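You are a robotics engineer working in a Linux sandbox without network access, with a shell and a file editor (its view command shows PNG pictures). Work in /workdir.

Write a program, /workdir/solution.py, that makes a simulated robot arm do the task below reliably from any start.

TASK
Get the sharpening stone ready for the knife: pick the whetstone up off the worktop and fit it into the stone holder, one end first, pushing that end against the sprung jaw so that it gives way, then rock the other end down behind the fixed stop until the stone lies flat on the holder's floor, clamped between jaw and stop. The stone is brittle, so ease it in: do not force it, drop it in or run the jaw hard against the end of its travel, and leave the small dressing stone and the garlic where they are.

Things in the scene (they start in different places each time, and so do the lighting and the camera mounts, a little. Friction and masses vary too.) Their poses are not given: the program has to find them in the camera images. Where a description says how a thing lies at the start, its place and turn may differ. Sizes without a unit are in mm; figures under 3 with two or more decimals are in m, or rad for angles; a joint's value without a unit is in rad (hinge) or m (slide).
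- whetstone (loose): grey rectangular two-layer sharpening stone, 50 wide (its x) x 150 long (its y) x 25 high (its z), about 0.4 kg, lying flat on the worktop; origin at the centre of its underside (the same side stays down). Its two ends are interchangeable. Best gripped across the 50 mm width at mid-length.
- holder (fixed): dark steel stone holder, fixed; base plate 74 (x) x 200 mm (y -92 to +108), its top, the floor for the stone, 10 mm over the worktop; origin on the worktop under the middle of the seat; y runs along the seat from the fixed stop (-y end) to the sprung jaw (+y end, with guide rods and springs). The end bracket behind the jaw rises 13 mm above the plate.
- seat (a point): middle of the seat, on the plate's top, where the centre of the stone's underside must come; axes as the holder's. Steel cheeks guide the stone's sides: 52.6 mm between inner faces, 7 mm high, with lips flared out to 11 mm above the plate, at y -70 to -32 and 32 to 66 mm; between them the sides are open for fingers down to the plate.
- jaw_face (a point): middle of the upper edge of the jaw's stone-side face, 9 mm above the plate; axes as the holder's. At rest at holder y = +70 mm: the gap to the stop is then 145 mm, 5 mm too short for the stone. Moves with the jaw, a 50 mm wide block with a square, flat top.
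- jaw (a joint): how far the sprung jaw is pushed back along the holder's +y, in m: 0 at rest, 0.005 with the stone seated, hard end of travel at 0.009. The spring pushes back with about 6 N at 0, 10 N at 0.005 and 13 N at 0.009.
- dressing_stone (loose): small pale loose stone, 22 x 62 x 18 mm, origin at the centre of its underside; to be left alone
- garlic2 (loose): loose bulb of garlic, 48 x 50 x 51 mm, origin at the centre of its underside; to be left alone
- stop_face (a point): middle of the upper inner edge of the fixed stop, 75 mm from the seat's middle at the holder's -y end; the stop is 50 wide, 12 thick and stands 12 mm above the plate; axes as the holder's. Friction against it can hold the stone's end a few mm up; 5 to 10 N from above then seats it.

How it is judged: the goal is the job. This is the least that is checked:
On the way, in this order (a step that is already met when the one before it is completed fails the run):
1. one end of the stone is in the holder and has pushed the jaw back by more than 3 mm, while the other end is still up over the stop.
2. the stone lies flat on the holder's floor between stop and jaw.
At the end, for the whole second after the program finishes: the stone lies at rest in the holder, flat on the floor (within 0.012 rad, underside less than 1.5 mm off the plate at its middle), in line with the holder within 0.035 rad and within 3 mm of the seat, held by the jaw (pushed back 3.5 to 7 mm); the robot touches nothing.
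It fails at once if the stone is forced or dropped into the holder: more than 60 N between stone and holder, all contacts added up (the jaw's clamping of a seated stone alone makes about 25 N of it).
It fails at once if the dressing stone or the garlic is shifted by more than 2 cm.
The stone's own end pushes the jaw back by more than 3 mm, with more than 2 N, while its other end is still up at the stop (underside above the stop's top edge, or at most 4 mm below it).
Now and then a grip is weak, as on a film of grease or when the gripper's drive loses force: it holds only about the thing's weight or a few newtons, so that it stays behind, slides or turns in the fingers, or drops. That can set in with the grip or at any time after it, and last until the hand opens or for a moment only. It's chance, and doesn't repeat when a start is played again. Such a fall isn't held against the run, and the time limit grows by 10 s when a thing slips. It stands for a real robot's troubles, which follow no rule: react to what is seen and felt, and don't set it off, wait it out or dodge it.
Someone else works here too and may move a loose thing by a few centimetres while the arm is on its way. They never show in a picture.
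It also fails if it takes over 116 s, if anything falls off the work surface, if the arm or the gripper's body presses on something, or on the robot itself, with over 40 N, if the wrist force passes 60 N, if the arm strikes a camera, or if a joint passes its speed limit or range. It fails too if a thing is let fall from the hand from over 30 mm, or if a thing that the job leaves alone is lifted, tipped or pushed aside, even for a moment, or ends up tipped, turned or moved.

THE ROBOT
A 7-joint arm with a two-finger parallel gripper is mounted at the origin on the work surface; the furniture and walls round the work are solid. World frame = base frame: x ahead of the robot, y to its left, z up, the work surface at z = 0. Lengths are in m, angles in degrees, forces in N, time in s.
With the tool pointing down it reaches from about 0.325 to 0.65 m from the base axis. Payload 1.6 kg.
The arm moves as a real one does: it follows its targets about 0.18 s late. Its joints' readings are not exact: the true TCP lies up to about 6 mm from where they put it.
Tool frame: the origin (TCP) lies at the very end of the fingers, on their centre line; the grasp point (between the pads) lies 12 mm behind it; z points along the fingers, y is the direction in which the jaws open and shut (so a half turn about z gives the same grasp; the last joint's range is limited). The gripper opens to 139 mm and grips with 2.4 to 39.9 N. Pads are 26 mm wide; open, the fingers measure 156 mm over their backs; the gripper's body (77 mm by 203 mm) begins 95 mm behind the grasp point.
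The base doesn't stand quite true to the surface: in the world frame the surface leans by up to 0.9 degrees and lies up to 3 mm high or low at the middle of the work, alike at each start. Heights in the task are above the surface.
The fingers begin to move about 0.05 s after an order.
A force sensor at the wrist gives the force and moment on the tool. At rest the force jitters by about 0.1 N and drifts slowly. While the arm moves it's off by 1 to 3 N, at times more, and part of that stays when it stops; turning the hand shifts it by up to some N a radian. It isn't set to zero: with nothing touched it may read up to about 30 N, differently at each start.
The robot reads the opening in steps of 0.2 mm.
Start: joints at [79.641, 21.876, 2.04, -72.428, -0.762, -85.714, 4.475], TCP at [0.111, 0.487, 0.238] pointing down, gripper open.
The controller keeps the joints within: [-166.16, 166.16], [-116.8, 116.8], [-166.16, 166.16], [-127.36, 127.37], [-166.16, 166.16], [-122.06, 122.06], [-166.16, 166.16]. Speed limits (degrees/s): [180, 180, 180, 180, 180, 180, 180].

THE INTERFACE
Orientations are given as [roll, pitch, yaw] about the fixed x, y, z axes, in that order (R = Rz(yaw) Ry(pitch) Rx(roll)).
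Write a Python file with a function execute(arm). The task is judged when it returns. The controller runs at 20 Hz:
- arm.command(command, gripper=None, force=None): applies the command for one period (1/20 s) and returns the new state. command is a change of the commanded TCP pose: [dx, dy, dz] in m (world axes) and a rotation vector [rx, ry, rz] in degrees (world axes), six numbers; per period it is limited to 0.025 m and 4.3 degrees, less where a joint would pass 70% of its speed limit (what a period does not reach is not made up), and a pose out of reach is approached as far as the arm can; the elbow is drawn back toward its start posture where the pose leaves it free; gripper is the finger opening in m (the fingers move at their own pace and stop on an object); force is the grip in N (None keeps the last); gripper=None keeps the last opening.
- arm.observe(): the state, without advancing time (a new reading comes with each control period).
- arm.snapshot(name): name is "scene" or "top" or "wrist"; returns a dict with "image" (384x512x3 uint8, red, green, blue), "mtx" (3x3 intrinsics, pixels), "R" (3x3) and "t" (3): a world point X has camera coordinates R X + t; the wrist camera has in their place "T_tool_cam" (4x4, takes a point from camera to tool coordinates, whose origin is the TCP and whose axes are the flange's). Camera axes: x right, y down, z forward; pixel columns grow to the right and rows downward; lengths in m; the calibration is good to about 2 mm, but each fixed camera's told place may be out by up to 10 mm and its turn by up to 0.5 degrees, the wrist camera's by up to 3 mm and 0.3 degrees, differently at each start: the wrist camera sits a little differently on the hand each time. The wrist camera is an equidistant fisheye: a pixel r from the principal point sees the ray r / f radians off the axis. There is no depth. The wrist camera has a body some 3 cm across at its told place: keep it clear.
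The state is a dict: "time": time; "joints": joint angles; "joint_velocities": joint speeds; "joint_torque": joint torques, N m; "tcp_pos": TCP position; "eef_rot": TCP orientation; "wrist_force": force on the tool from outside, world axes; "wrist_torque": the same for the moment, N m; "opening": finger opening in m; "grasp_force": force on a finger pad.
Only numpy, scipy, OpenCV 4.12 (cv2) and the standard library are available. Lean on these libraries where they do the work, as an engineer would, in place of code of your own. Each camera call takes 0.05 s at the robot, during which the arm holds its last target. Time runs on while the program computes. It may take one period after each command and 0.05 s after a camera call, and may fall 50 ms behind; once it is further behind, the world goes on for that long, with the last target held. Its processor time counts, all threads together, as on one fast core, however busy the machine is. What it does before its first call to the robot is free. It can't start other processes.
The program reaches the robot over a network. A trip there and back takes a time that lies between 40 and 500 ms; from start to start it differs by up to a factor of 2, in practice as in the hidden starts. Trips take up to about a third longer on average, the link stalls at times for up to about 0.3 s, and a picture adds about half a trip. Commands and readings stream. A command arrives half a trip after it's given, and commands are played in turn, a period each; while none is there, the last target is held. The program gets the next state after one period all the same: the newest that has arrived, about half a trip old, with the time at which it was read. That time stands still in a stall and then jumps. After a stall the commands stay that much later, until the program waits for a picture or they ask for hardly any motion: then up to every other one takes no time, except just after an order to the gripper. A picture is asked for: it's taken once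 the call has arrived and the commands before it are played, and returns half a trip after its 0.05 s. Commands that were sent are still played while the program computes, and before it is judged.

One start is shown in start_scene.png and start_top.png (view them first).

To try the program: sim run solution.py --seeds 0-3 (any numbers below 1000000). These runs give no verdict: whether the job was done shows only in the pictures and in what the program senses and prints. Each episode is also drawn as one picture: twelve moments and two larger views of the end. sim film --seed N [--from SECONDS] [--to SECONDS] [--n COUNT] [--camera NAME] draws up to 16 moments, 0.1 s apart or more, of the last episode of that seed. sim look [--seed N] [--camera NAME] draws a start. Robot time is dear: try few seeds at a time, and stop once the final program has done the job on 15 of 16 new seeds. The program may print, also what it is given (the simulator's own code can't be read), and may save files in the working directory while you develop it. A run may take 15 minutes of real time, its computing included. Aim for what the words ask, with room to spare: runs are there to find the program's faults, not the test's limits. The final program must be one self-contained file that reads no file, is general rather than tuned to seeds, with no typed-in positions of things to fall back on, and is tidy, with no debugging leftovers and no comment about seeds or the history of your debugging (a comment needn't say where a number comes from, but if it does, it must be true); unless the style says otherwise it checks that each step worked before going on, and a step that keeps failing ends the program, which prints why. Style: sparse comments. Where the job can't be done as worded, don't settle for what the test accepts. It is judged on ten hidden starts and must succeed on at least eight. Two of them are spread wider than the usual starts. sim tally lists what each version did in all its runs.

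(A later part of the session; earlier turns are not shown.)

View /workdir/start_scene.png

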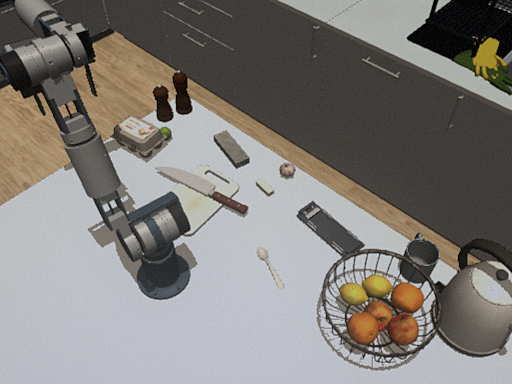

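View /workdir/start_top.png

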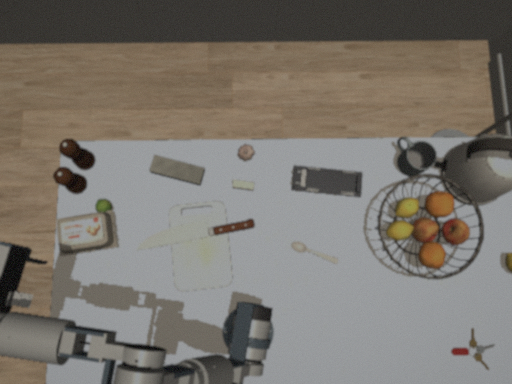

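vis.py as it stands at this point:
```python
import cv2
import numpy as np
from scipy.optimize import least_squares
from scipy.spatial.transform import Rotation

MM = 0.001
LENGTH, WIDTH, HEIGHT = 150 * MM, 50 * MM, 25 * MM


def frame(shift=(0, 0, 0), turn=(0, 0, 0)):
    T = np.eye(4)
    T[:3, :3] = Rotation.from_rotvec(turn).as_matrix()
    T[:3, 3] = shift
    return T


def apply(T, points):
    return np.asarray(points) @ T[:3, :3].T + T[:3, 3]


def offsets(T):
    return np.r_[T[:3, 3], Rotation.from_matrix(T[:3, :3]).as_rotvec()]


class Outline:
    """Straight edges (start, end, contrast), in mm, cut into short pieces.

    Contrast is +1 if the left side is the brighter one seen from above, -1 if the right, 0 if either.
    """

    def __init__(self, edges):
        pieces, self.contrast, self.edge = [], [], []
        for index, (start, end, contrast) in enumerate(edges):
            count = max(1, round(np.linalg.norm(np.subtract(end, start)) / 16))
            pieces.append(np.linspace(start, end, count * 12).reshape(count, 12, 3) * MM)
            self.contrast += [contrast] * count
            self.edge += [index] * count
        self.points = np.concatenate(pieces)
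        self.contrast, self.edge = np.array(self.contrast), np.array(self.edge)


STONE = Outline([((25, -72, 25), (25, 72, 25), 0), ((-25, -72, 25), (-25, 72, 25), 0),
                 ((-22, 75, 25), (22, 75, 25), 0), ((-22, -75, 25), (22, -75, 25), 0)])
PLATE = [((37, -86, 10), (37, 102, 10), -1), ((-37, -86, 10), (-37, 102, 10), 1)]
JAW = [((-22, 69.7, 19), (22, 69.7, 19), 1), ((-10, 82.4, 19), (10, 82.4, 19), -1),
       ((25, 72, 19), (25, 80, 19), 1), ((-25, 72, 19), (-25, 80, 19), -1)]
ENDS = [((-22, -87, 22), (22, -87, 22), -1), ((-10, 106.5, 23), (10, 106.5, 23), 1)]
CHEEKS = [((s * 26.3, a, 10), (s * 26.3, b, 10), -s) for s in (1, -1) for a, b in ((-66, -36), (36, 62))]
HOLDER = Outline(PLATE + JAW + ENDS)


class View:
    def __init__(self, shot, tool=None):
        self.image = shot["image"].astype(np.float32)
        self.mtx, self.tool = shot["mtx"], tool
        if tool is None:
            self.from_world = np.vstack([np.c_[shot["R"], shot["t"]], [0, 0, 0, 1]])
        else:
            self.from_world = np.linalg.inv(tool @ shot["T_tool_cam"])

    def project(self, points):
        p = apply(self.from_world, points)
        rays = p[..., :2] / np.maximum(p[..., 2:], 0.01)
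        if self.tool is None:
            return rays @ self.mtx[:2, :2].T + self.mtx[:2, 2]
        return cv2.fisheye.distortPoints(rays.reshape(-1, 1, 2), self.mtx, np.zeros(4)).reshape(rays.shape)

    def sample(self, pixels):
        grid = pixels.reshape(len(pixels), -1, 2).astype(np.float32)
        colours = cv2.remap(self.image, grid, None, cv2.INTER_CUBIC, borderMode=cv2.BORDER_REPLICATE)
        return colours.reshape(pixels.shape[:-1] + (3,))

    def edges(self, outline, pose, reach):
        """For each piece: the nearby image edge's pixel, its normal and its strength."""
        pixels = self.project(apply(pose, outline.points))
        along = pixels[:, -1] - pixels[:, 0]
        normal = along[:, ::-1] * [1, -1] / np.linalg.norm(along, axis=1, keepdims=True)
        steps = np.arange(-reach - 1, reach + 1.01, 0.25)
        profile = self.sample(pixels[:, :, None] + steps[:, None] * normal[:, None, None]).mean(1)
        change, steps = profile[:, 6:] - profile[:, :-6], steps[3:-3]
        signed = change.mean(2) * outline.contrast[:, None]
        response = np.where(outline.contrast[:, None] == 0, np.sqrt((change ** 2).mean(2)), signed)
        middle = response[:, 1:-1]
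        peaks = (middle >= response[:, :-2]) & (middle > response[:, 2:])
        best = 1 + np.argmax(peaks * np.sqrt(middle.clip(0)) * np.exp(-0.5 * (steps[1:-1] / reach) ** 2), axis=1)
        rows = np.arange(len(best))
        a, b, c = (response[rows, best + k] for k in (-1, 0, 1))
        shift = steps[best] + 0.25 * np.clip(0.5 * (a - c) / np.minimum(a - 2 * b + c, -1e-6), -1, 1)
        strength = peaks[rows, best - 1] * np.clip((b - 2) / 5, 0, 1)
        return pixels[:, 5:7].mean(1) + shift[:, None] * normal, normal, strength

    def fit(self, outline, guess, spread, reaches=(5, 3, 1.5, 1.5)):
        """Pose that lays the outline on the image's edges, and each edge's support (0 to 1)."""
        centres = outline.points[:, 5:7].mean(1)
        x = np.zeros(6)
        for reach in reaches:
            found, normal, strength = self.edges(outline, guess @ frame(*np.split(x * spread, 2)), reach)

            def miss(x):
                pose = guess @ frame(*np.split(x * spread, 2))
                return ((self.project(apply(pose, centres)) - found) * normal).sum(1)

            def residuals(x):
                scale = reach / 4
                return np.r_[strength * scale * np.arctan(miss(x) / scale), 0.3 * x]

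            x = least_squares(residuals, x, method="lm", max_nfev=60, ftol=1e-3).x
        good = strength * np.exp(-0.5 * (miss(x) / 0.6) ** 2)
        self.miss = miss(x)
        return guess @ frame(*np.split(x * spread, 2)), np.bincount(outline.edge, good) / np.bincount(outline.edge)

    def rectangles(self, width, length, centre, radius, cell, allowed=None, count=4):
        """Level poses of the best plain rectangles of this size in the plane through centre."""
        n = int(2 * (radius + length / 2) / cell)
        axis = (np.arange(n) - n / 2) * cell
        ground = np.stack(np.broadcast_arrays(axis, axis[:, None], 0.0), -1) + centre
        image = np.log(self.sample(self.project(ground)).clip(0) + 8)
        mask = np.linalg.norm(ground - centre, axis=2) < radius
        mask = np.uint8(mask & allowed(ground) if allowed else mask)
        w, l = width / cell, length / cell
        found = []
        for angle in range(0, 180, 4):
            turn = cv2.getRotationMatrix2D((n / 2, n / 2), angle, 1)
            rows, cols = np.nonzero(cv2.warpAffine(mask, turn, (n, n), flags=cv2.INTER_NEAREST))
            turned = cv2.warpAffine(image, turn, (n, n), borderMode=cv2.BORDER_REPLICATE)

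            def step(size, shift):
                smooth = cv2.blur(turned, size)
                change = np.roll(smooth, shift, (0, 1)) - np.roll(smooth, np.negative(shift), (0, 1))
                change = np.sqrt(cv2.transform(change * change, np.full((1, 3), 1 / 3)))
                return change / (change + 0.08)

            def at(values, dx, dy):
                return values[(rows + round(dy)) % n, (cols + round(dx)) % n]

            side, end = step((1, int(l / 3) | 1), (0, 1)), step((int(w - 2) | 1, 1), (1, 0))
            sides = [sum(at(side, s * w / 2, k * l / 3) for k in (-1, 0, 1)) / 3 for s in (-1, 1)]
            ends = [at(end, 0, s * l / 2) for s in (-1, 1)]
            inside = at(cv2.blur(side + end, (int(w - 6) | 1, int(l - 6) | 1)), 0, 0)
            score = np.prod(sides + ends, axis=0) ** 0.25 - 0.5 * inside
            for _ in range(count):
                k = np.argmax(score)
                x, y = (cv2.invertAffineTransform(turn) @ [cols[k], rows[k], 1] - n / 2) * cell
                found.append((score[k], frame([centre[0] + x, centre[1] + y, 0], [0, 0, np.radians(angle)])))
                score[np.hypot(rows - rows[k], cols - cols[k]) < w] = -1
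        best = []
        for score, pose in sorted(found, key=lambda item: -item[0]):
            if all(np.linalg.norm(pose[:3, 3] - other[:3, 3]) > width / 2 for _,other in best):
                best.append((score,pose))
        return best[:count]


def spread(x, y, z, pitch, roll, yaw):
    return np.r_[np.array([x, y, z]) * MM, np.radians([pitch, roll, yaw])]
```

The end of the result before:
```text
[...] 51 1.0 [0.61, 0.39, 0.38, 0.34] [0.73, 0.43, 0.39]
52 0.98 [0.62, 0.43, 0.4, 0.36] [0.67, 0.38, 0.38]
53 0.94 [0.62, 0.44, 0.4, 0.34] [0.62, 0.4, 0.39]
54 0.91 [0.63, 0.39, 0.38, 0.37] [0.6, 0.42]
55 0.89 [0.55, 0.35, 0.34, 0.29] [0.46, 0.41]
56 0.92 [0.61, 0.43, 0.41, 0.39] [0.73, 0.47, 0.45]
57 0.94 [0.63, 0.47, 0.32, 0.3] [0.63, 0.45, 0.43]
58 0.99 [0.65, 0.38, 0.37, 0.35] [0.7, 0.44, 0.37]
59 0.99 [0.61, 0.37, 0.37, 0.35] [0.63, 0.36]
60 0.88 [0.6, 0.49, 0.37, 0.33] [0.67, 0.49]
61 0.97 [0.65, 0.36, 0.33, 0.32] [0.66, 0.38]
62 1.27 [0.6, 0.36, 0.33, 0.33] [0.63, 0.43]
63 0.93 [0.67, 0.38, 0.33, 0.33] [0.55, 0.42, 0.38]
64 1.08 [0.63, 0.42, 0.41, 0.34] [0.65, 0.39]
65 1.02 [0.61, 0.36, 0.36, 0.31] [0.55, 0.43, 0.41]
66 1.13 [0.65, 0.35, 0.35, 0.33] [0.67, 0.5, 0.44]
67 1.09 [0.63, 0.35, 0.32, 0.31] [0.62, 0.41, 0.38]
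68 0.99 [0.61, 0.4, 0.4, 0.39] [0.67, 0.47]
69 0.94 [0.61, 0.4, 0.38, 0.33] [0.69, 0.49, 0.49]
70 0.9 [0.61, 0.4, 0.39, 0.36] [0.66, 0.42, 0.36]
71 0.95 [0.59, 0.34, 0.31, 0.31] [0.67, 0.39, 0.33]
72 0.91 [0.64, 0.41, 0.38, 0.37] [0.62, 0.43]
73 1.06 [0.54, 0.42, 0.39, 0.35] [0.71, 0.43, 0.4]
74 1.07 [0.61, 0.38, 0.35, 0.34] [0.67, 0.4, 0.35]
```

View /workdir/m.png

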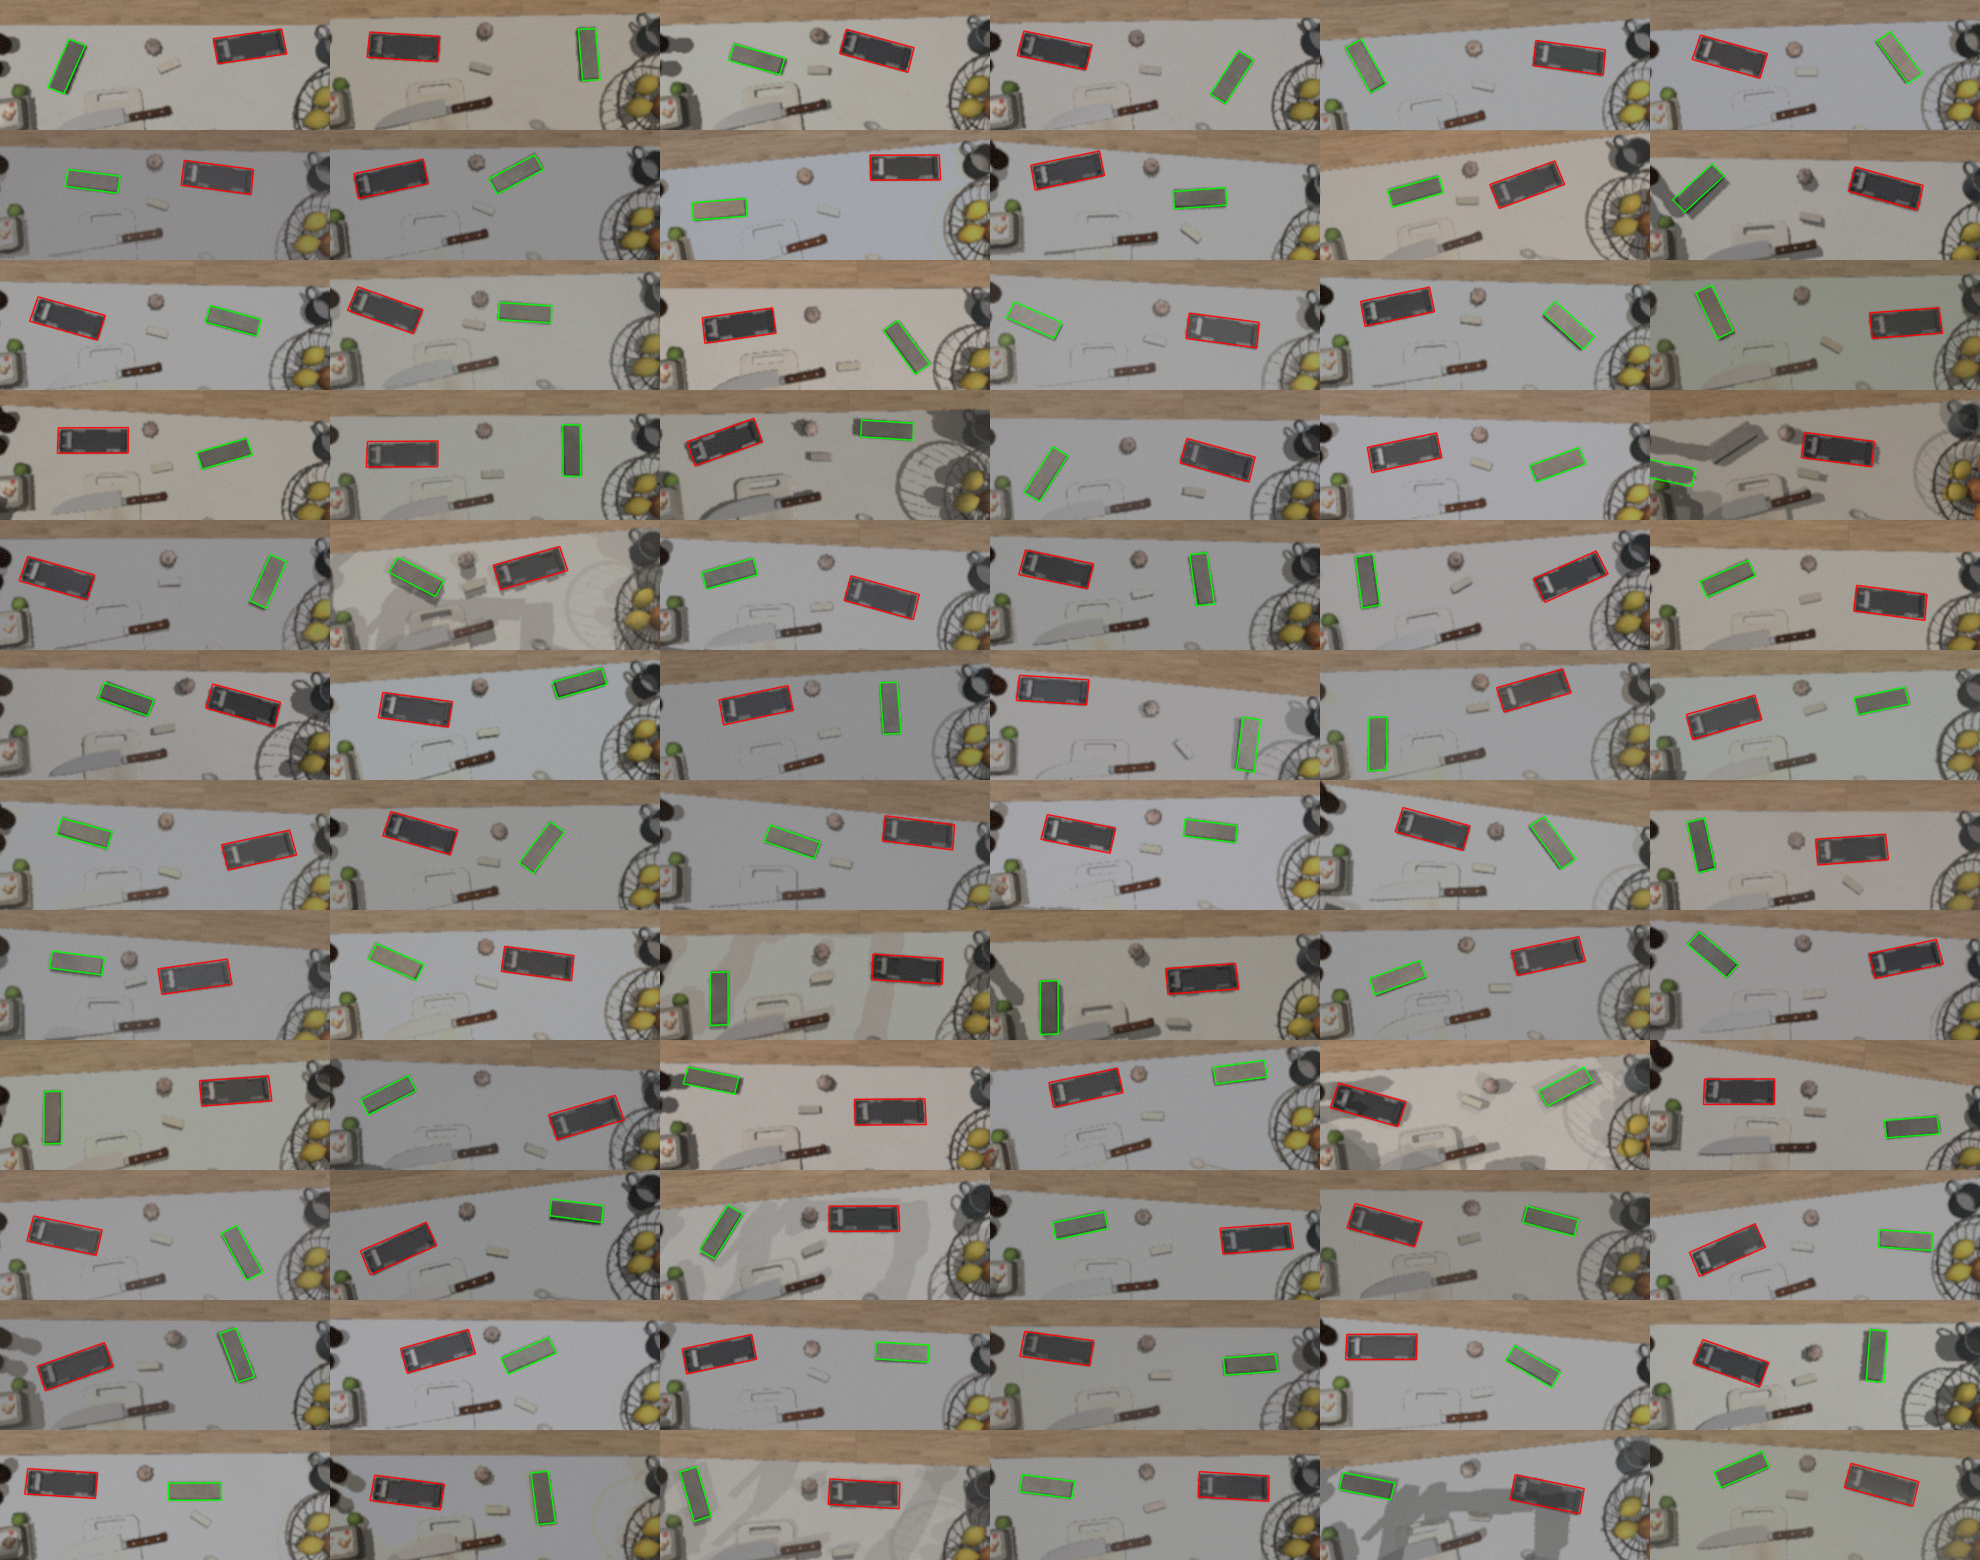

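```bash
cd /workdir; cat > solution.py <<'E'
"""Pick up the whetstone and rock it into its sprung holder."""
import cv2
import numpy as np
from scipy.optimize import least_squares
from scipy.spatial.transform import Rotation

MM = 0.001
PERIOD = 0.05
UP = np.array([0.0, 0.0, 1.0])

LENGTH, WIDTH, HEIGHT = 150 * MM, 50 * MM, 25 * MM
FLOOR, JAW_Y, JAW_HEIGHT = 10 * MM, 70 * MM, 9 * MM
JAW_SEATED, JAW_PUSHED = 5 * MM, 6.8 * MM
TILT = np.radians(7)

OPEN, GRIP = 70 * MM, 39.9
SURVEY_HEIGHT, CARRY_HEIGHT = 0.2, 0.075
ATTEMPTS = 5


class StepFailed(Exception):
    pass


def frame(shift=(0, 0, 0), turn=(0, 0, 0)):
    T = np.eye(4)
    T[:3, :3] = Rotation.from_rotvec(turn).as_matrix()
    T[:3, 3] = shift
    return T


def offsets(T):
    return np.r_[T[:3, 3], Rotation.from_matrix(T[:3, :3]).as_rotvec()]


def apply(T, points):
    return np.asarray(points) @ T[:3, :3].T + T[:3, 3]


def relative(a, b):
    return np.linalg.solve(a, b)


def heading(T):
    return np.arctan2(T[1, 1], T[0, 1])


def level(T, height):
    return frame([T[0, 3], T[1, 3], height], (heading(T) - np.pi / 2) * UP)


def spread(x, y, z, pitch, roll, yaw):
    return np.r_[np.array([x, y, z]) * MM, np.radians([pitch, roll, yaw])]


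HALF_TURN = frame(turn=np.pi * UP)
# The tool over an object's origin, fingers down, wrist camera toward the object's +y.
HAND = frame(turn=np.pi * np.sqrt([0.5, 0.5, 0]))
GRASP = frame(8 * MM * UP) @ HAND


class Outline:
    """Straight edges (start, end, contrast), in mm, cut into short pieces.

    Contrast is +1 if the left side is the brighter one seen from above, -1 if the right, 0 if either.
    """

    def __init__(self, edges):
        pieces, contrasts, indices = [], [], []
        for index, (start, end, contrast) in enumerate(edges):
            count = max(1, round(np.linalg.norm(np.subtract(end, start)) / 16))
            pieces.append(np.linspace(start, end, count * 12).reshape(count, 12, 3) * MM)
            contrasts += [contrast] * count
            indices += [index] * count
        self.points, self.contrast, self.edge = np.concatenate(pieces), np.array(contrasts), np.array(indices)


def along(x, y0, y1, z, contrast=0):
    return [((s * x, y0, z), (s * x, y1, z), s * contrast) for s in (1, -1)]


def across(x, y, z, contrast=0):
    return [((-x, y, z), (x, y, z), contrast)]


PLATE_SIDES, BRACKET_BACK = along(37, -86, 102, 10, -1), across(10, 106.5, 23, 1)
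JAW_TOP = across(10, 82.4, 19, -1) + along(25, 73, 80, 19, 1)
STONE = Outline(along(25, -72, 72, 25) + across(22, 75, 25) + across(22, -75, 25))
HELD_STONE = Outline(along(25, 20, 72, 25) + along(25, -72, -30, 25) + across(22, 75, 25) + across(22, -75, 25))
EMPTY_HOLDER = Outline(PLATE_SIDES + BRACKET_BACK + JAW_TOP + across(22, 69.7, 19, 1) + across(22, -87, 22, -1))
COVERED_HOLDER = Outline(along(37, 25, 102, 10, -1) + along(37, -86, -55, 10, -1) + BRACKET_BACK)
JAW = Outline(JAW_TOP)


class View:
    """A picture from a fixed camera or, given the tool's pose, from the wrist camera."""

    def __init__(self, shot, tool=None):
        self.image = shot["image"].astype(np.float32)
        self.mtx, self.tool = shot["mtx"], tool
        if tool is None:
            self.from_world = np.vstack([np.c_[shot["R"], shot["t"]], [0, 0, 0, 1]])
        else:
            self.from_world = np.linalg.inv(tool @ shot["T_tool_cam"])

    def project(self, points):
        p = apply(self.from_world, points)
        rays = p[..., :2] / np.maximum(p[..., 2:], 0.01)
        if self.tool is None:
            return rays @ self.mtx[:2, :2].T + self.mtx[:2, 2]
        return cv2.fisheye.distortPoints(rays.reshape(-1, 1, 2), self.mtx, np.zeros(4)).reshape(rays.shape)

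    def sample(self, pixels):
        grid = pixels.reshape(len(pixels), -1, 2).astype(np.float32)
        colours = cv2.remap(self.image, grid, None, cv2.INTER_CUBIC, borderMode=cv2.BORDER_REPLICATE)
        return colours.reshape(pixels.shape[:-1] + (3,))

    def edges(self, outline, pose, reach):
        """For each piece, the image edge within reach pixels: its place, normal and strength."""
        pixels = self.project(apply(pose, outline.points))
        tangent = pixels[:, -1] - pixels[:, 0]
        normal = tangent[:, ::-1] * [1, -1] / np.linalg.norm(tangent, axis=1, keepdims=True)
        steps = np.arange(-reach - 1, reach + 1.01, 0.25)
        profile = self.sample(pixels[:, :, None] + steps[:, None] * normal[:, None, None]).mean(1)
        change, steps = profile[:, 6:] - profile[:, :-6], steps[3:-3]
        contrast = outline.contrast[:, None]
        response = np.where(contrast == 0, np.sqrt((change ** 2).mean(2)), change.mean(2) * contrast)
        middle = response[:, 1:-1]
        peaks = (middle >= response[:, :-2]) & (middle > response[:, 2:])
        best = 1 + np.argmax(peaks * np.sqrt(middle.clip(0)) * np.exp(-0.5 * (steps[1:-1] / reach) ** 2), axis=1)
        rows = np.arange(len(best))
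        a, b, c = (response[rows, best + k] for k in (-1, 0, 1))
        shift = steps[best] + 0.25 * np.clip(0.5 * (a - c) / np.minimum(a - 2 * b + c, -1e-6), -1, 1)
        strength = peaks[rows, best - 1] * np.clip((b - 2) / 5, 0, 1)
        return pixels[:, 5:7].mean(1) + shift[:, None] * normal, normal, strength

    def fit(self, outline, guess, doubt, reaches=(5, 3, 1.5, 1.5)):
        """The pose that lays the outline on the image's edges, and each edge's support (0 to 1)."""
        centres = outline.points[:, 5:7].mean(1)

        def pose(x):
            return guess @ frame(*np.split(x * doubt, 2))

        def miss(x):
            return ((self.project(apply(pose(x), centres)) - found) * normal).sum(1)

        def residuals(x):
            return np.r_[strength * reach / 4 * np.arctan(miss(x) * 4 / reach), 0.3 * x]

        x = np.zeros(6)
        for reach in reaches:
            found, normal, strength = self.edges(outline, pose(x), reach)
            x = least_squares(residuals, x, method="lm", max_nfev=60, ftol=1e-3).x
        good = strength * np.exp(-0.5 * (miss(x) / 0.7) ** 2)
        return pose(x), np.bincount(outline.edge, good) / np.bincount(outline.edge)

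    def rectangles(self, width, length, centre, radius, cell, count=4):
        """Level poses of the clearest plain rectangles within reach, in the plane through centre."""
        n = int(2 * (radius + length / 2) / cell)
        axis = (np.arange(n) - n / 2) * cell
        ground = np.stack(np.broadcast_arrays(axis, axis[:, None], 0.0), -1) + centre
        image = np.log(self.sample(self.project(ground)).clip(0) + 8)
        distance = np.hypot(ground[..., 0], ground[..., 1])
        mask = np.uint8((np.linalg.norm(ground - centre, axis=2) < radius) & (distance > 0.3) & (distance < 0.66))
        w, l = width / cell, length / cell

        def step(turned, size, shift):
            smooth = cv2.blur(turned, size)
            change = np.roll(smooth, shift, (0, 1)) - np.roll(smooth, np.negative(shift), (0, 1))
            change = np.sqrt(cv2.transform(change * change, np.full((1, 3), 1 / 3)))
            return change / (change + 0.08)

        def at(values, dx, dy):
            return values[(rows + round(dy)) % n, (cols + round(dx)) % n]

        found = []
        for angle in range(0, 180, 4):
            turn = cv2.getRotationMatrix2D((n / 2, n / 2), angle, 1)
            rows, cols = np.nonzero(cv2.warpAffine(mask, turn, (n, n), flags=cv2.INTER_NEAREST))
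            turned = cv2.warpAffine(image, turn, (n, n), borderMode=cv2.BORDER_REPLICATE)
            side, end = step(turned, (1, int(l / 3) | 1), (0, 1)), step(turned, (int(w - 2) | 1, 1), (1, 0))
            sides = [sum(at(side, s * w / 2, k * l / 3) for k in (-1, 0, 1)) / 3 for s in (-1, 1)]
            ends = [at(end, 0, s * l / 2) for s in (-1, 1)]
            inside = at(cv2.blur(side + end, (int(w - 6) | 1, int(l - 6) | 1)), 0, 0)
            score = np.prod(sides + ends, axis=0) ** 0.25 - 0.5 * inside
            for _ in range(count if len(score) else 0):
                k = np.argmax(score)
                place = (cv2.invertAffineTransform(turn) @ [cols[k], rows[k], 1] - n / 2) * cell + centre[:2]
                found.append((score[k], angle, place))
                score[np.hypot(rows - rows[k], cols - cols[k]) < w / 2] = -1
        best = []
        for _, angle, place in sorted(found, key=lambda item: -item[0]):
            if len(best) < count and all(np.linalg.norm(place - other[:2, 3]) > width / 4 for other in best):
                best.append(frame([*place, 0], np.radians(angle) * UP))
        return best


class Robot:
    # Turns are interpolated about this attitude, which keeps the last joint from going the long way round.
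    MIDDLE = Rotation.from_euler("xyz", [180, 0, 50], degrees=True)

    def __init__(self, arm):
        self.arm = arm
        self.state = arm.observe()
        self.target = self.pose
        self.zero = self.state["wrist_force"]
        self.holding = False

    @property
    def pose(self):
        return frame(self.state["tcp_pos"], Rotation.from_euler("xyz", self.state["eef_rot"], degrees=True).as_rotvec())

    @property
    def force(self):
        return self.state["wrist_force"] - self.zero

    def step(self, target, **gripper):
        turn = Rotation.from_matrix(target[:3, :3] @ self.target[:3, :3].T).as_rotvec(degrees=True)
        self.state = self.arm.command(np.r_[target[:3, 3] - self.target[:3, 3], turn], **gripper)
        self.target = target
        if self.holding and self.state["opening"] < WIDTH - 5 * MM:
            self.holding = False
            raise StepFailed("the stone slipped out of the fingers")

    def wait(self, seconds):
        forces = []
        for _ in range(round(seconds / PERIOD)):
            self.step(self.target)
            forces.append(self.force)
        return np.mean(forces[-4:], axis=0)

    def settle(self):
        self.wait(0.7)
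        for _ in range(30):
            if np.abs(self.state["joint_velocities"]).max() < 0.5:
                break
            self.step(self.target)
        return self.wait(0.15)

    def tare(self):
        self.zero = self.zero + self.wait(0.2)

    def move(self, goal, speed=0.3, turn_speed=60, limit=None):
        """Ease along a straight line; fails if the force passes limit."""
        start, end = (np.r_[T[:3, 3], (Rotation.from_matrix(T[:3, :3]) * self.MIDDLE.inv()).as_rotvec()]
                      for T in (self.target, goal))
        seconds = 1.5 * max(np.linalg.norm((end - start)[:3]) / speed,
                            np.linalg.norm((end - start)[3:]) / np.radians(turn_speed), 0.2)
        for t in np.linspace(0, 1, int(seconds / PERIOD) + 2)[1:]:
            x = start + (end - start) * t * t * (3 - 2 * t)
            self.step(frame(x[:3], (Rotation.from_rotvec(x[3:]) * self.MIDDLE).as_rotvec()))
            if limit and np.linalg.norm(self.force) > limit:
                self.move(self.pose)
                raise StepFailed("the hand met something in its way")

    def shift(self, vector, speed=0.3):
        self.move(frame(vector) @ self.target, speed)

    def touch(self, direction, distance, force, speed=2 * MM):
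        """Creep until the force against the motion is reached; returns the pose read then, or None."""
        for _ in range(int(distance / (speed * PERIOD))):
            self.step(frame(direction * speed * PERIOD) @ self.target)
            if -self.force @ direction > force:
                return self.pose
        return None

    def fingers(self, opening, force):
        self.step(self.target, gripper=opening, force=force)
        self.wait(0.8)
        for _ in range(15):
            before = self.state["opening"]
            self.wait(0.2)
            if abs(self.state["opening"] - before) < 0.3 * MM:
                break

    def look(self):
        self.wait(0.5)
        shot = self.arm.snapshot("wrist")
        self.state = self.arm.observe()
        return View(shot, self.pose)


def reachable_end(stone):
    """The stone's pose with its ends named so that the last joint stays well inside its range."""
    bearing = np.arctan2(stone[1, 3], stone[0, 3])
    return stone if np.cos(heading(stone) - bearing - np.radians(55)) > 0 else stone @ HALF_TURN


def seen(support):
    return support.min() > 0.35 and support.mean() > 0.7


class Job:
    def __init__(self, arm):
        self.robot = Robot(arm)
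        self.holder = None
        self.grip = np.linalg.inv(GRASP)

    def find_holder(self, top):
        robot = self.robot
        for guess in top.rectangles(74 * MM, 200 * MM, [0.45, 0, FLOOR], 0.42, 3.6 * MM, 2):
            guess = reachable_end(guess)
            robot.move(level(guess, SURVEY_HEIGHT) @ HAND)
            view = robot.look()
            plates = view.rectangles(74 * MM, 200 * MM, guess[:3, 3] + FLOOR * UP, 0.04, 2.5 * MM, 1)
            fits = [view.fit(EMPTY_HOLDER, plate @ turn @ frame([0, -8 * MM, 0]), spread(5, 5, 5, 0.7, 0.7, 2))
                    for plate in plates for turn in (np.eye(4), HALF_TURN)]
            holder, support = max(fits, key=lambda fit: fit[1].mean())
            if support.mean() < 0.6:
                continue
            robot.move(level(holder, holder[2, 3] + 0.05) @ HAND)
            holder, support = robot.look().fit(EMPTY_HOLDER, level(holder, holder[2, 3]), spread(3, 3, 4, 0.7, 0.7, 1))
            robot.move(level(holder, SURVEY_HEIGHT) @ HAND)
            if support.mean() > 0.7:
                self.holder = holder
                return
        raise StepFailed("the holder was not found")

    def spot_stone(self, view, near, radius):
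        fits = [view.fit(STONE, guess, spread(4, 4, 5, 0.7, 0.7, 2), (3, 2, 1.5))
                for guess in view.rectangles(WIDTH, LENGTH, [near[0, 3], near[1, 3], HEIGHT], radius, 2 * MM)]
        stone, support = max(fits, key=lambda fit: fit[1].mean())
        return reachable_end(stone) if seen(support) else None

    def find_stone(self, guesses):
        for guess in guesses:
            self.robot.move(level(reachable_end(guess), SURVEY_HEIGHT) @ HAND)
            stone = self.spot_stone(self.robot.look(), guess, 0.15)
            if stone is not None:
                return stone
        raise StepFailed("the stone was not found")

    def pick(self, stone):
        robot = self.robot
        robot.step(robot.target, gripper=OPEN)
        robot.move(level(stone, 0.09) @ HAND)
        for _ in range(4):
            robot.move(level(stone, stone[2, 3] + HEIGHT + 17 * MM) @ HAND, 0.15)
            view = robot.look()
            fitted, support = view.fit(STONE, level(stone, stone[2, 3]), spread(3, 3, 4, 0.7, 0.7, 1))
            if not seen(support):
                raise StepFailed("the stone is not where it was")
            moved, stone = offsets(relative(stone, fitted)), fitted
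            if np.linalg.norm(moved[:2]) < 4 * MM:
                break
        robot.tare()
        robot.move(level(stone, stone[2, 3]) @ GRASP, 0.04, limit=12)
        robot.wait(0.3)
        robot.fingers(0, GRIP)
        if abs(robot.state["opening"] - WIDTH) > 3 * MM:
            raise StepFailed("the fingers did not close on the stone")
        robot.holding = True
        self.grip = np.linalg.inv(GRASP)
        robot.shift(15 * MM * UP, 0.05)
        self.measure_grip(robot.look())

    def measure_grip(self, view):
        stone, support = view.fit(HELD_STONE, view.tool @ self.grip, spread(3, 3, 4, 1.5, 0.1, 0.5))
        if support.mean() < 0.6:
            raise StepFailed("the stone has slipped in the fingers")
        self.grip = relative(view.tool, stone)

    def place(self, y, lift, tilt):
        """The tool's pose that puts the stone's leading lower edge at this y and lift over the floor."""
        stone = self.holder @ frame([0, y, FLOOR + lift], [-tilt, 0, 0]) @ frame([0, -LENGTH / 2, 0])
        return stone @ np.linalg.inv(self.grip)

    def jaw_travel(self, view):
        holder, _ = view.fit(COVERED_HOLDER, self.holder, spread(1, 1, 0.01, 0.01, 0.01, 0.3), (3, 1.5))
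        jaw, support = view.fit(JAW, holder @ frame([0, 4 * MM, 0]), spread(0.3, 10, 0.01, 0.01, 0.01, 0.01), (8, 3, 1.5))
        return relative(holder, jaw)[1, 3]

    def insert(self):
        robot = self.robot
        robot.shift((CARRY_HEIGHT + 8 * MM - robot.target[2, 3]) * UP)
        robot.move(self.place(JAW_Y - 5 * MM, CARRY_HEIGHT - FLOOR, 0))
        self.measure_grip(robot.look())
        robot.move(self.place(JAW_Y - 5 * MM, 15 * MM, TILT), 0.1, 20)
        view = robot.look()
        self.measure_grip(view)
        self.holder, support = view.fit(COVERED_HOLDER, self.holder, spread(1, 1, 0.01, 0.01, 0.01, 0.3), (3, 1.5, 1.5))
        self.jaw_travel(view)
        robot.tare()
        robot.move(self.place(JAW_Y - 5 * MM, 5 * MM, TILT), 0.02, limit=8)
        contact = robot.touch(-UP, 12 * MM, 3)
        if contact is None:
            raise StepFailed("the stone did not reach the holder's floor")
        lift = apply(relative(self.holder, contact @ self.grip), [0, LENGTH / 2, 0])[2] - FLOOR + 0.7 * MM
        robot.move(self.place(JAW_Y - 5 * MM, lift, TILT))
        view = robot.look()
        self.measure_grip(view)
        self.jaw_travel(view)
        y = JAW_Y + JAW_PUSHED - JAW_HEIGHT * np.tan(TILT)
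        robot.move(self.place(y, lift, TILT), 6 * MM, limit=20)
        for _ in range(2):
            view = robot.look()
            y += JAW_PUSHED - self.jaw_travel(view)
            view.fit(HELD_STONE, view.tool @ self.grip, spread(3, 3, 4, 1.5, 0.1, 0.5))
            robot.move(self.place(y, lift, TILT), 6 * MM, limit=20)
        y += JAW_HEIGHT * np.tan(TILT)
        robot.move(self.place(y, lift, 0), 0.01, 4, limit=25)
        view = robot.look()
        self.jaw_travel(view)
        view.fit(HELD_STONE, view.tool @ self.grip, spread(3, 3, 4, 1.5, 0.1, 0.5))
        robot.move(self.place(y - JAW_PUSHED + JAW_SEATED, lift, 0), 4 * MM)
        robot.settle()
        robot.touch(-UP, 5 * MM, 10, 1 * MM)
        robot.wait(1)
        robot.holding = False
        robot.fingers(OPEN, GRIP)
        robot.shift(35 * MM * UP, 0.08)
        view = robot.look()
        self.jaw_travel(view)
        view.fit(STONE, self.holder @ frame(FLOOR * UP), spread(2, 2, 3, 1, 0.1, 0.5))
        robot.fingers(20 * MM, GRIP)
        robot.move(self.holder @ frame([0, -0.04, FLOOR + HEIGHT + 6 * MM]) @ HAND, 0.1)
        robot.settle()
        robot.tare()
        robot.touch(-UP, 14 * MM, 8)
        robot.wait(1)
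        robot.shift(35 * MM * UP, 0.08)
        robot.look()

    def run(self):
        top = View(self.robot.arm.snapshot("top"))
        self.find_holder(top)
        guesses = top.rectangles(WIDTH, LENGTH, [0.45, 0, HEIGHT], 0.42, 3.6 * MM, 6)
        self.pick(self.find_stone([g for g in guesses if np.linalg.norm((g - self.holder)[:2, 3]) > 0.09]))
        self.insert()


def execute(arm):
    try:
        Job(arm).run()
    except StepFailed as error:
        print("Stopped:", error)
E
cat > wrap.py <<'E'

import pickle as _pk, sys as _sys, time as _time
_LOG=dict(states=[],views=[],fits=[])
np.set_printoptions(precision=2,suppress=True,linewidth=200)
_NAMES={id(v):k for k,v in list(globals().items()) if isinstance(v,Outline)}
_J=[None]
def _sh(T):
    o=offsets(T); return np.r_[o[:3]*1000,np.degrees(o[3:])]
_ji=Job.__init__
def _init(self,*a): _ji(self,*a); _J[0]=self
Job.__init__=_init
_st=Robot.step
def _step(self,target,**k):
    try: _st(self,target,**k)
    finally:
        f=_sys._getframe(1)
        while f and not isinstance(f.f_locals.get('self'),Job): f=f.f_back
        _LOG['states'].append((self.state,self.target,self.zero,(f.f_code.co_name,f.f_lineno) if f else None))
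Robot.step=_step
_vi=View.__init__
def _vinit(self,shot,tool=None):
    _vi(self,shot,tool); self.k=len(_LOG['views']); r=_J[0].robot
    _LOG['views'].append((shot,tool,r.state,_J[0].holder,_J[0].grip))
    if VERBOSE and tool is not None: print('view',self.k,'t=%.1f'%r.state['time'],'err',_sh(tool)[:3]-_sh(r.target)[:3],'F',r.force,'op %.1f'%(r.state['opening']*1e3),'v %.2f'%abs(r.state['joint_velocities']).max())
View.__init__=_vinit
_fit=View.fit
def _f(self,o,g,*a,**k):
    T,s=_fit(self,o,g,*a,**k); n=_NAMES.get(id(o),'?'); _LOG['fits'].append((self.k,n,T,s)); j=_J[0]
    if VERBOSE and (s.mean()>0.5 or n!='STONE'):
        if n=='HELD_STONE': x=_sh(GRASP@relative(self.tool,T))
        elif j.holder is not None and np.linalg.norm((T-j.holder)[:2,3])<0.05: x=_sh(relative(j.holder,T))
        else: x=_sh(T)
        print('   ',n,x,s)
    return T,s
View.fit=_f
_ex=execute
def execute(arm):
    try: _ex(arm)
    finally: _pk.dump(_LOG,open('d/run_%d.pkl'%int(_time.time()*10),'wb'))
E
cat > go.sh <<'E'
#!/bin/bash
# usage: go.sh seeds verbose [extra]
(cat solution.py; echo "VERBOSE=${2:-1}"; cat wrap.py; [ -n "$3" ] && cat $3) > dev.py
sim run dev.py --seeds $1
E
chmod +x go.sh; ./go.sh 0
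```

```text
seed 0: ran (56.22 s, 0.48 s of it while the program computed)
  peaks (forces smoothed over 0.04 s; joint_speed as a share of its limit): {'wrist_N': 13.2, 'joint_speed': 0.37}
  printed:
    view 1 t=5.6 err [2.29 0.09 0.83] F [-0.94  0.04  0.18] op 138.7 v 2.48
        EMPTY_HOLDER [ 477.5  -256.39   -2.01   -0.54   -0.08    9.99] [0.98 0.99 0.98 1.   0.96 0.95 0.99 0.99]
        EMPTY_HOLDER [ 474.1  -237.09   -2.41    0.05   -0.32 -170.02] [0.99 0.99 1.   0.   0.06 0.03 0.01 1.  ]
    view 2 t=7.4 err [1.97 0.06 1.26] F [-1.21  0.21 -0.12] op 138.7 v 0.92
        EMPTY_HOLDER [ 478.73 -256.     -4.72   -1.04   -0.16   10.01] [0.97 0.93 1.   0.96 0.99 0.42 1.   0.84]
    view 3 t=11.9 err [ 3.06 -2.32  1.32] F [-2.93 -1.88 -0.14] op 138.7 v 1.69
        STONE [418.13 267.47  -8.51  -0.28  -0.11  71.39] [0.96 0.9  1.   0.99]
    view 4 t=14.3 err [ 1.24 -0.39  0.93] F [-3.36 -1.68  0.13] op 70.1 v 0.87
        STONE [416.31 268.91  -8.27  -0.12   0.25  71.69] [0.97 0.89 1.   0.97]
    view 5 t=18.6 err [1.91 0.07 1.28] F [-0.12 -0.18 -4.09] op 49.8 v 0.17
        HELD_STONE [ 0.19  1.33 -0.56 -0.46  0.01  0.2 ] [1.   0.95 0.91 0.96 0.99 0.91]
    view 6 t=22.6 err [2.52 0.09 0.3 ] F [ 1.82  2.01 -4.14] op 49.8 v 1.29
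        HELD_STONE [-0.09  1.31  0.85  1.32  0.02  0.37] [0.99 0.97 0.98 0.82 0.99 0.95]
    view 7 t=24.3 err [ 1.71 -0.13  1.03] F [ 2.34  1.83 -4.59] op 49.8 v 0.90
        HELD_STONE [ 1.06  2.32  3.73  2.96  0.04 -0.6 ] [0.99 0.92 0.62 0.99 0.85 0.84]
        COVERED_HOLDER [ 0.09  0.44  0.    0.    0.   -0.01] [1.   0.97 0.49 0.07 1.  ]
        COVERED_HOLDER [0.   0.02 0.   0.   0.   0.  ] [1.   0.97 0.49 0.07 1.  ]
        JAW [0.23 0.07 0.   0.   0.   0.  ] [1.   1.   0.93]
    view 8 t=27.2 err [ 1.17 -0.03  1.05] F [ 0.07 -0.03 -0.38] op 49.8 v 0.19
        HELD_STONE [ 2.05  5.57 10.64  7.98  0.04 -1.09] [0.99 0.76 0.64 0.94 0.67 0.7 ]
        COVERED_HOLDER [ 0.17 -1.81  0.    0.   -0.    0.16] [0.37 0.99 0.49 0.47 0.99]
        JAW [ 0.58 -1.99  0.    0.    0.    0.16] [1.   0.65 0.93]
    view 9 t=30.4 err [ 2.64 -3.29  3.38] F [ 1.99 -4.88  9.19] op 49.8 v 0.20
        COVERED_HOLDER [-0.21  0.52  0.    0.   -0.   -0.15] [0.94 0.89 0.55 0.   1.  ]
        JAW [-0.18  0.9   0.    0.   -0.   -0.15] [1.   0.6  0.99]
        HELD_STONE [ 1.99  9.38 12.42 11.6  -0.01 -0.84] [0.88 0.75 0.41 0.97 0.73 0.89]
    view 10 t=33.1 err [ 3.08 -7.96  3.46] F [ 3.93 -8.82  8.65] op 49.8 v 0.11
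        COVERED_HOLDER [-0.11  0.73  0.    0.   -0.   -0.15] [0.97 0.78 0.5  0.05 1.  ]
        JAW [-0.14  2.62  0.    0.   -0.   -0.15] [1.   0.61 0.98]
        HELD_STONE [ 1.97  9.81 12.95 12.23 -0.01 -0.91] [0.95 0.95 0.65 0.94 0.76 0.91]
    view 11 t=38.0 err [  3.61 -10.3    5.01] F [  4.97 -11.71   6.27] op 49.8 v 0.08
        COVERED_HOLDER [ 0.23 -0.44  0.    0.   -0.    0.01] [0.92 0.92 0.99 0.44 1.  ]
        JAW [0.45 4.84 0.   0.   0.   0.01] [1.   0.95 1.  ]
        HELD_STONE [ 1.98 10.31 13.31 11.58  0.03 -1.32] [0.49 0.77 0.41 0.76 0.74 0.87]
    view 12 t=44.8 err [1.93 0.23 1.19] F [-0.24  0.03  4.05] op 70.1 v 0.06
        COVERED_HOLDER [ 0.19 -0.23  0.    0.   -0.    0.03] [0.96 0.95 0.95 0.99 1.  ]
        JAW [0.51 4.34 0.   0.   0.   0.03] [1.   0.99 0.86]
        STONE [-0.08  0.26 11.36 -2.28  0.01 -0.1 ] [0.81 0.87 1.   0.97]
    view 13 t=54.8 err [1.9  0.11 1.23] F [ 0.14 -0.06 -0.17] op 20.0 v 0.04
seed 0 drawn, picture: /workdir/pics/film_5_0.png
1 run
```

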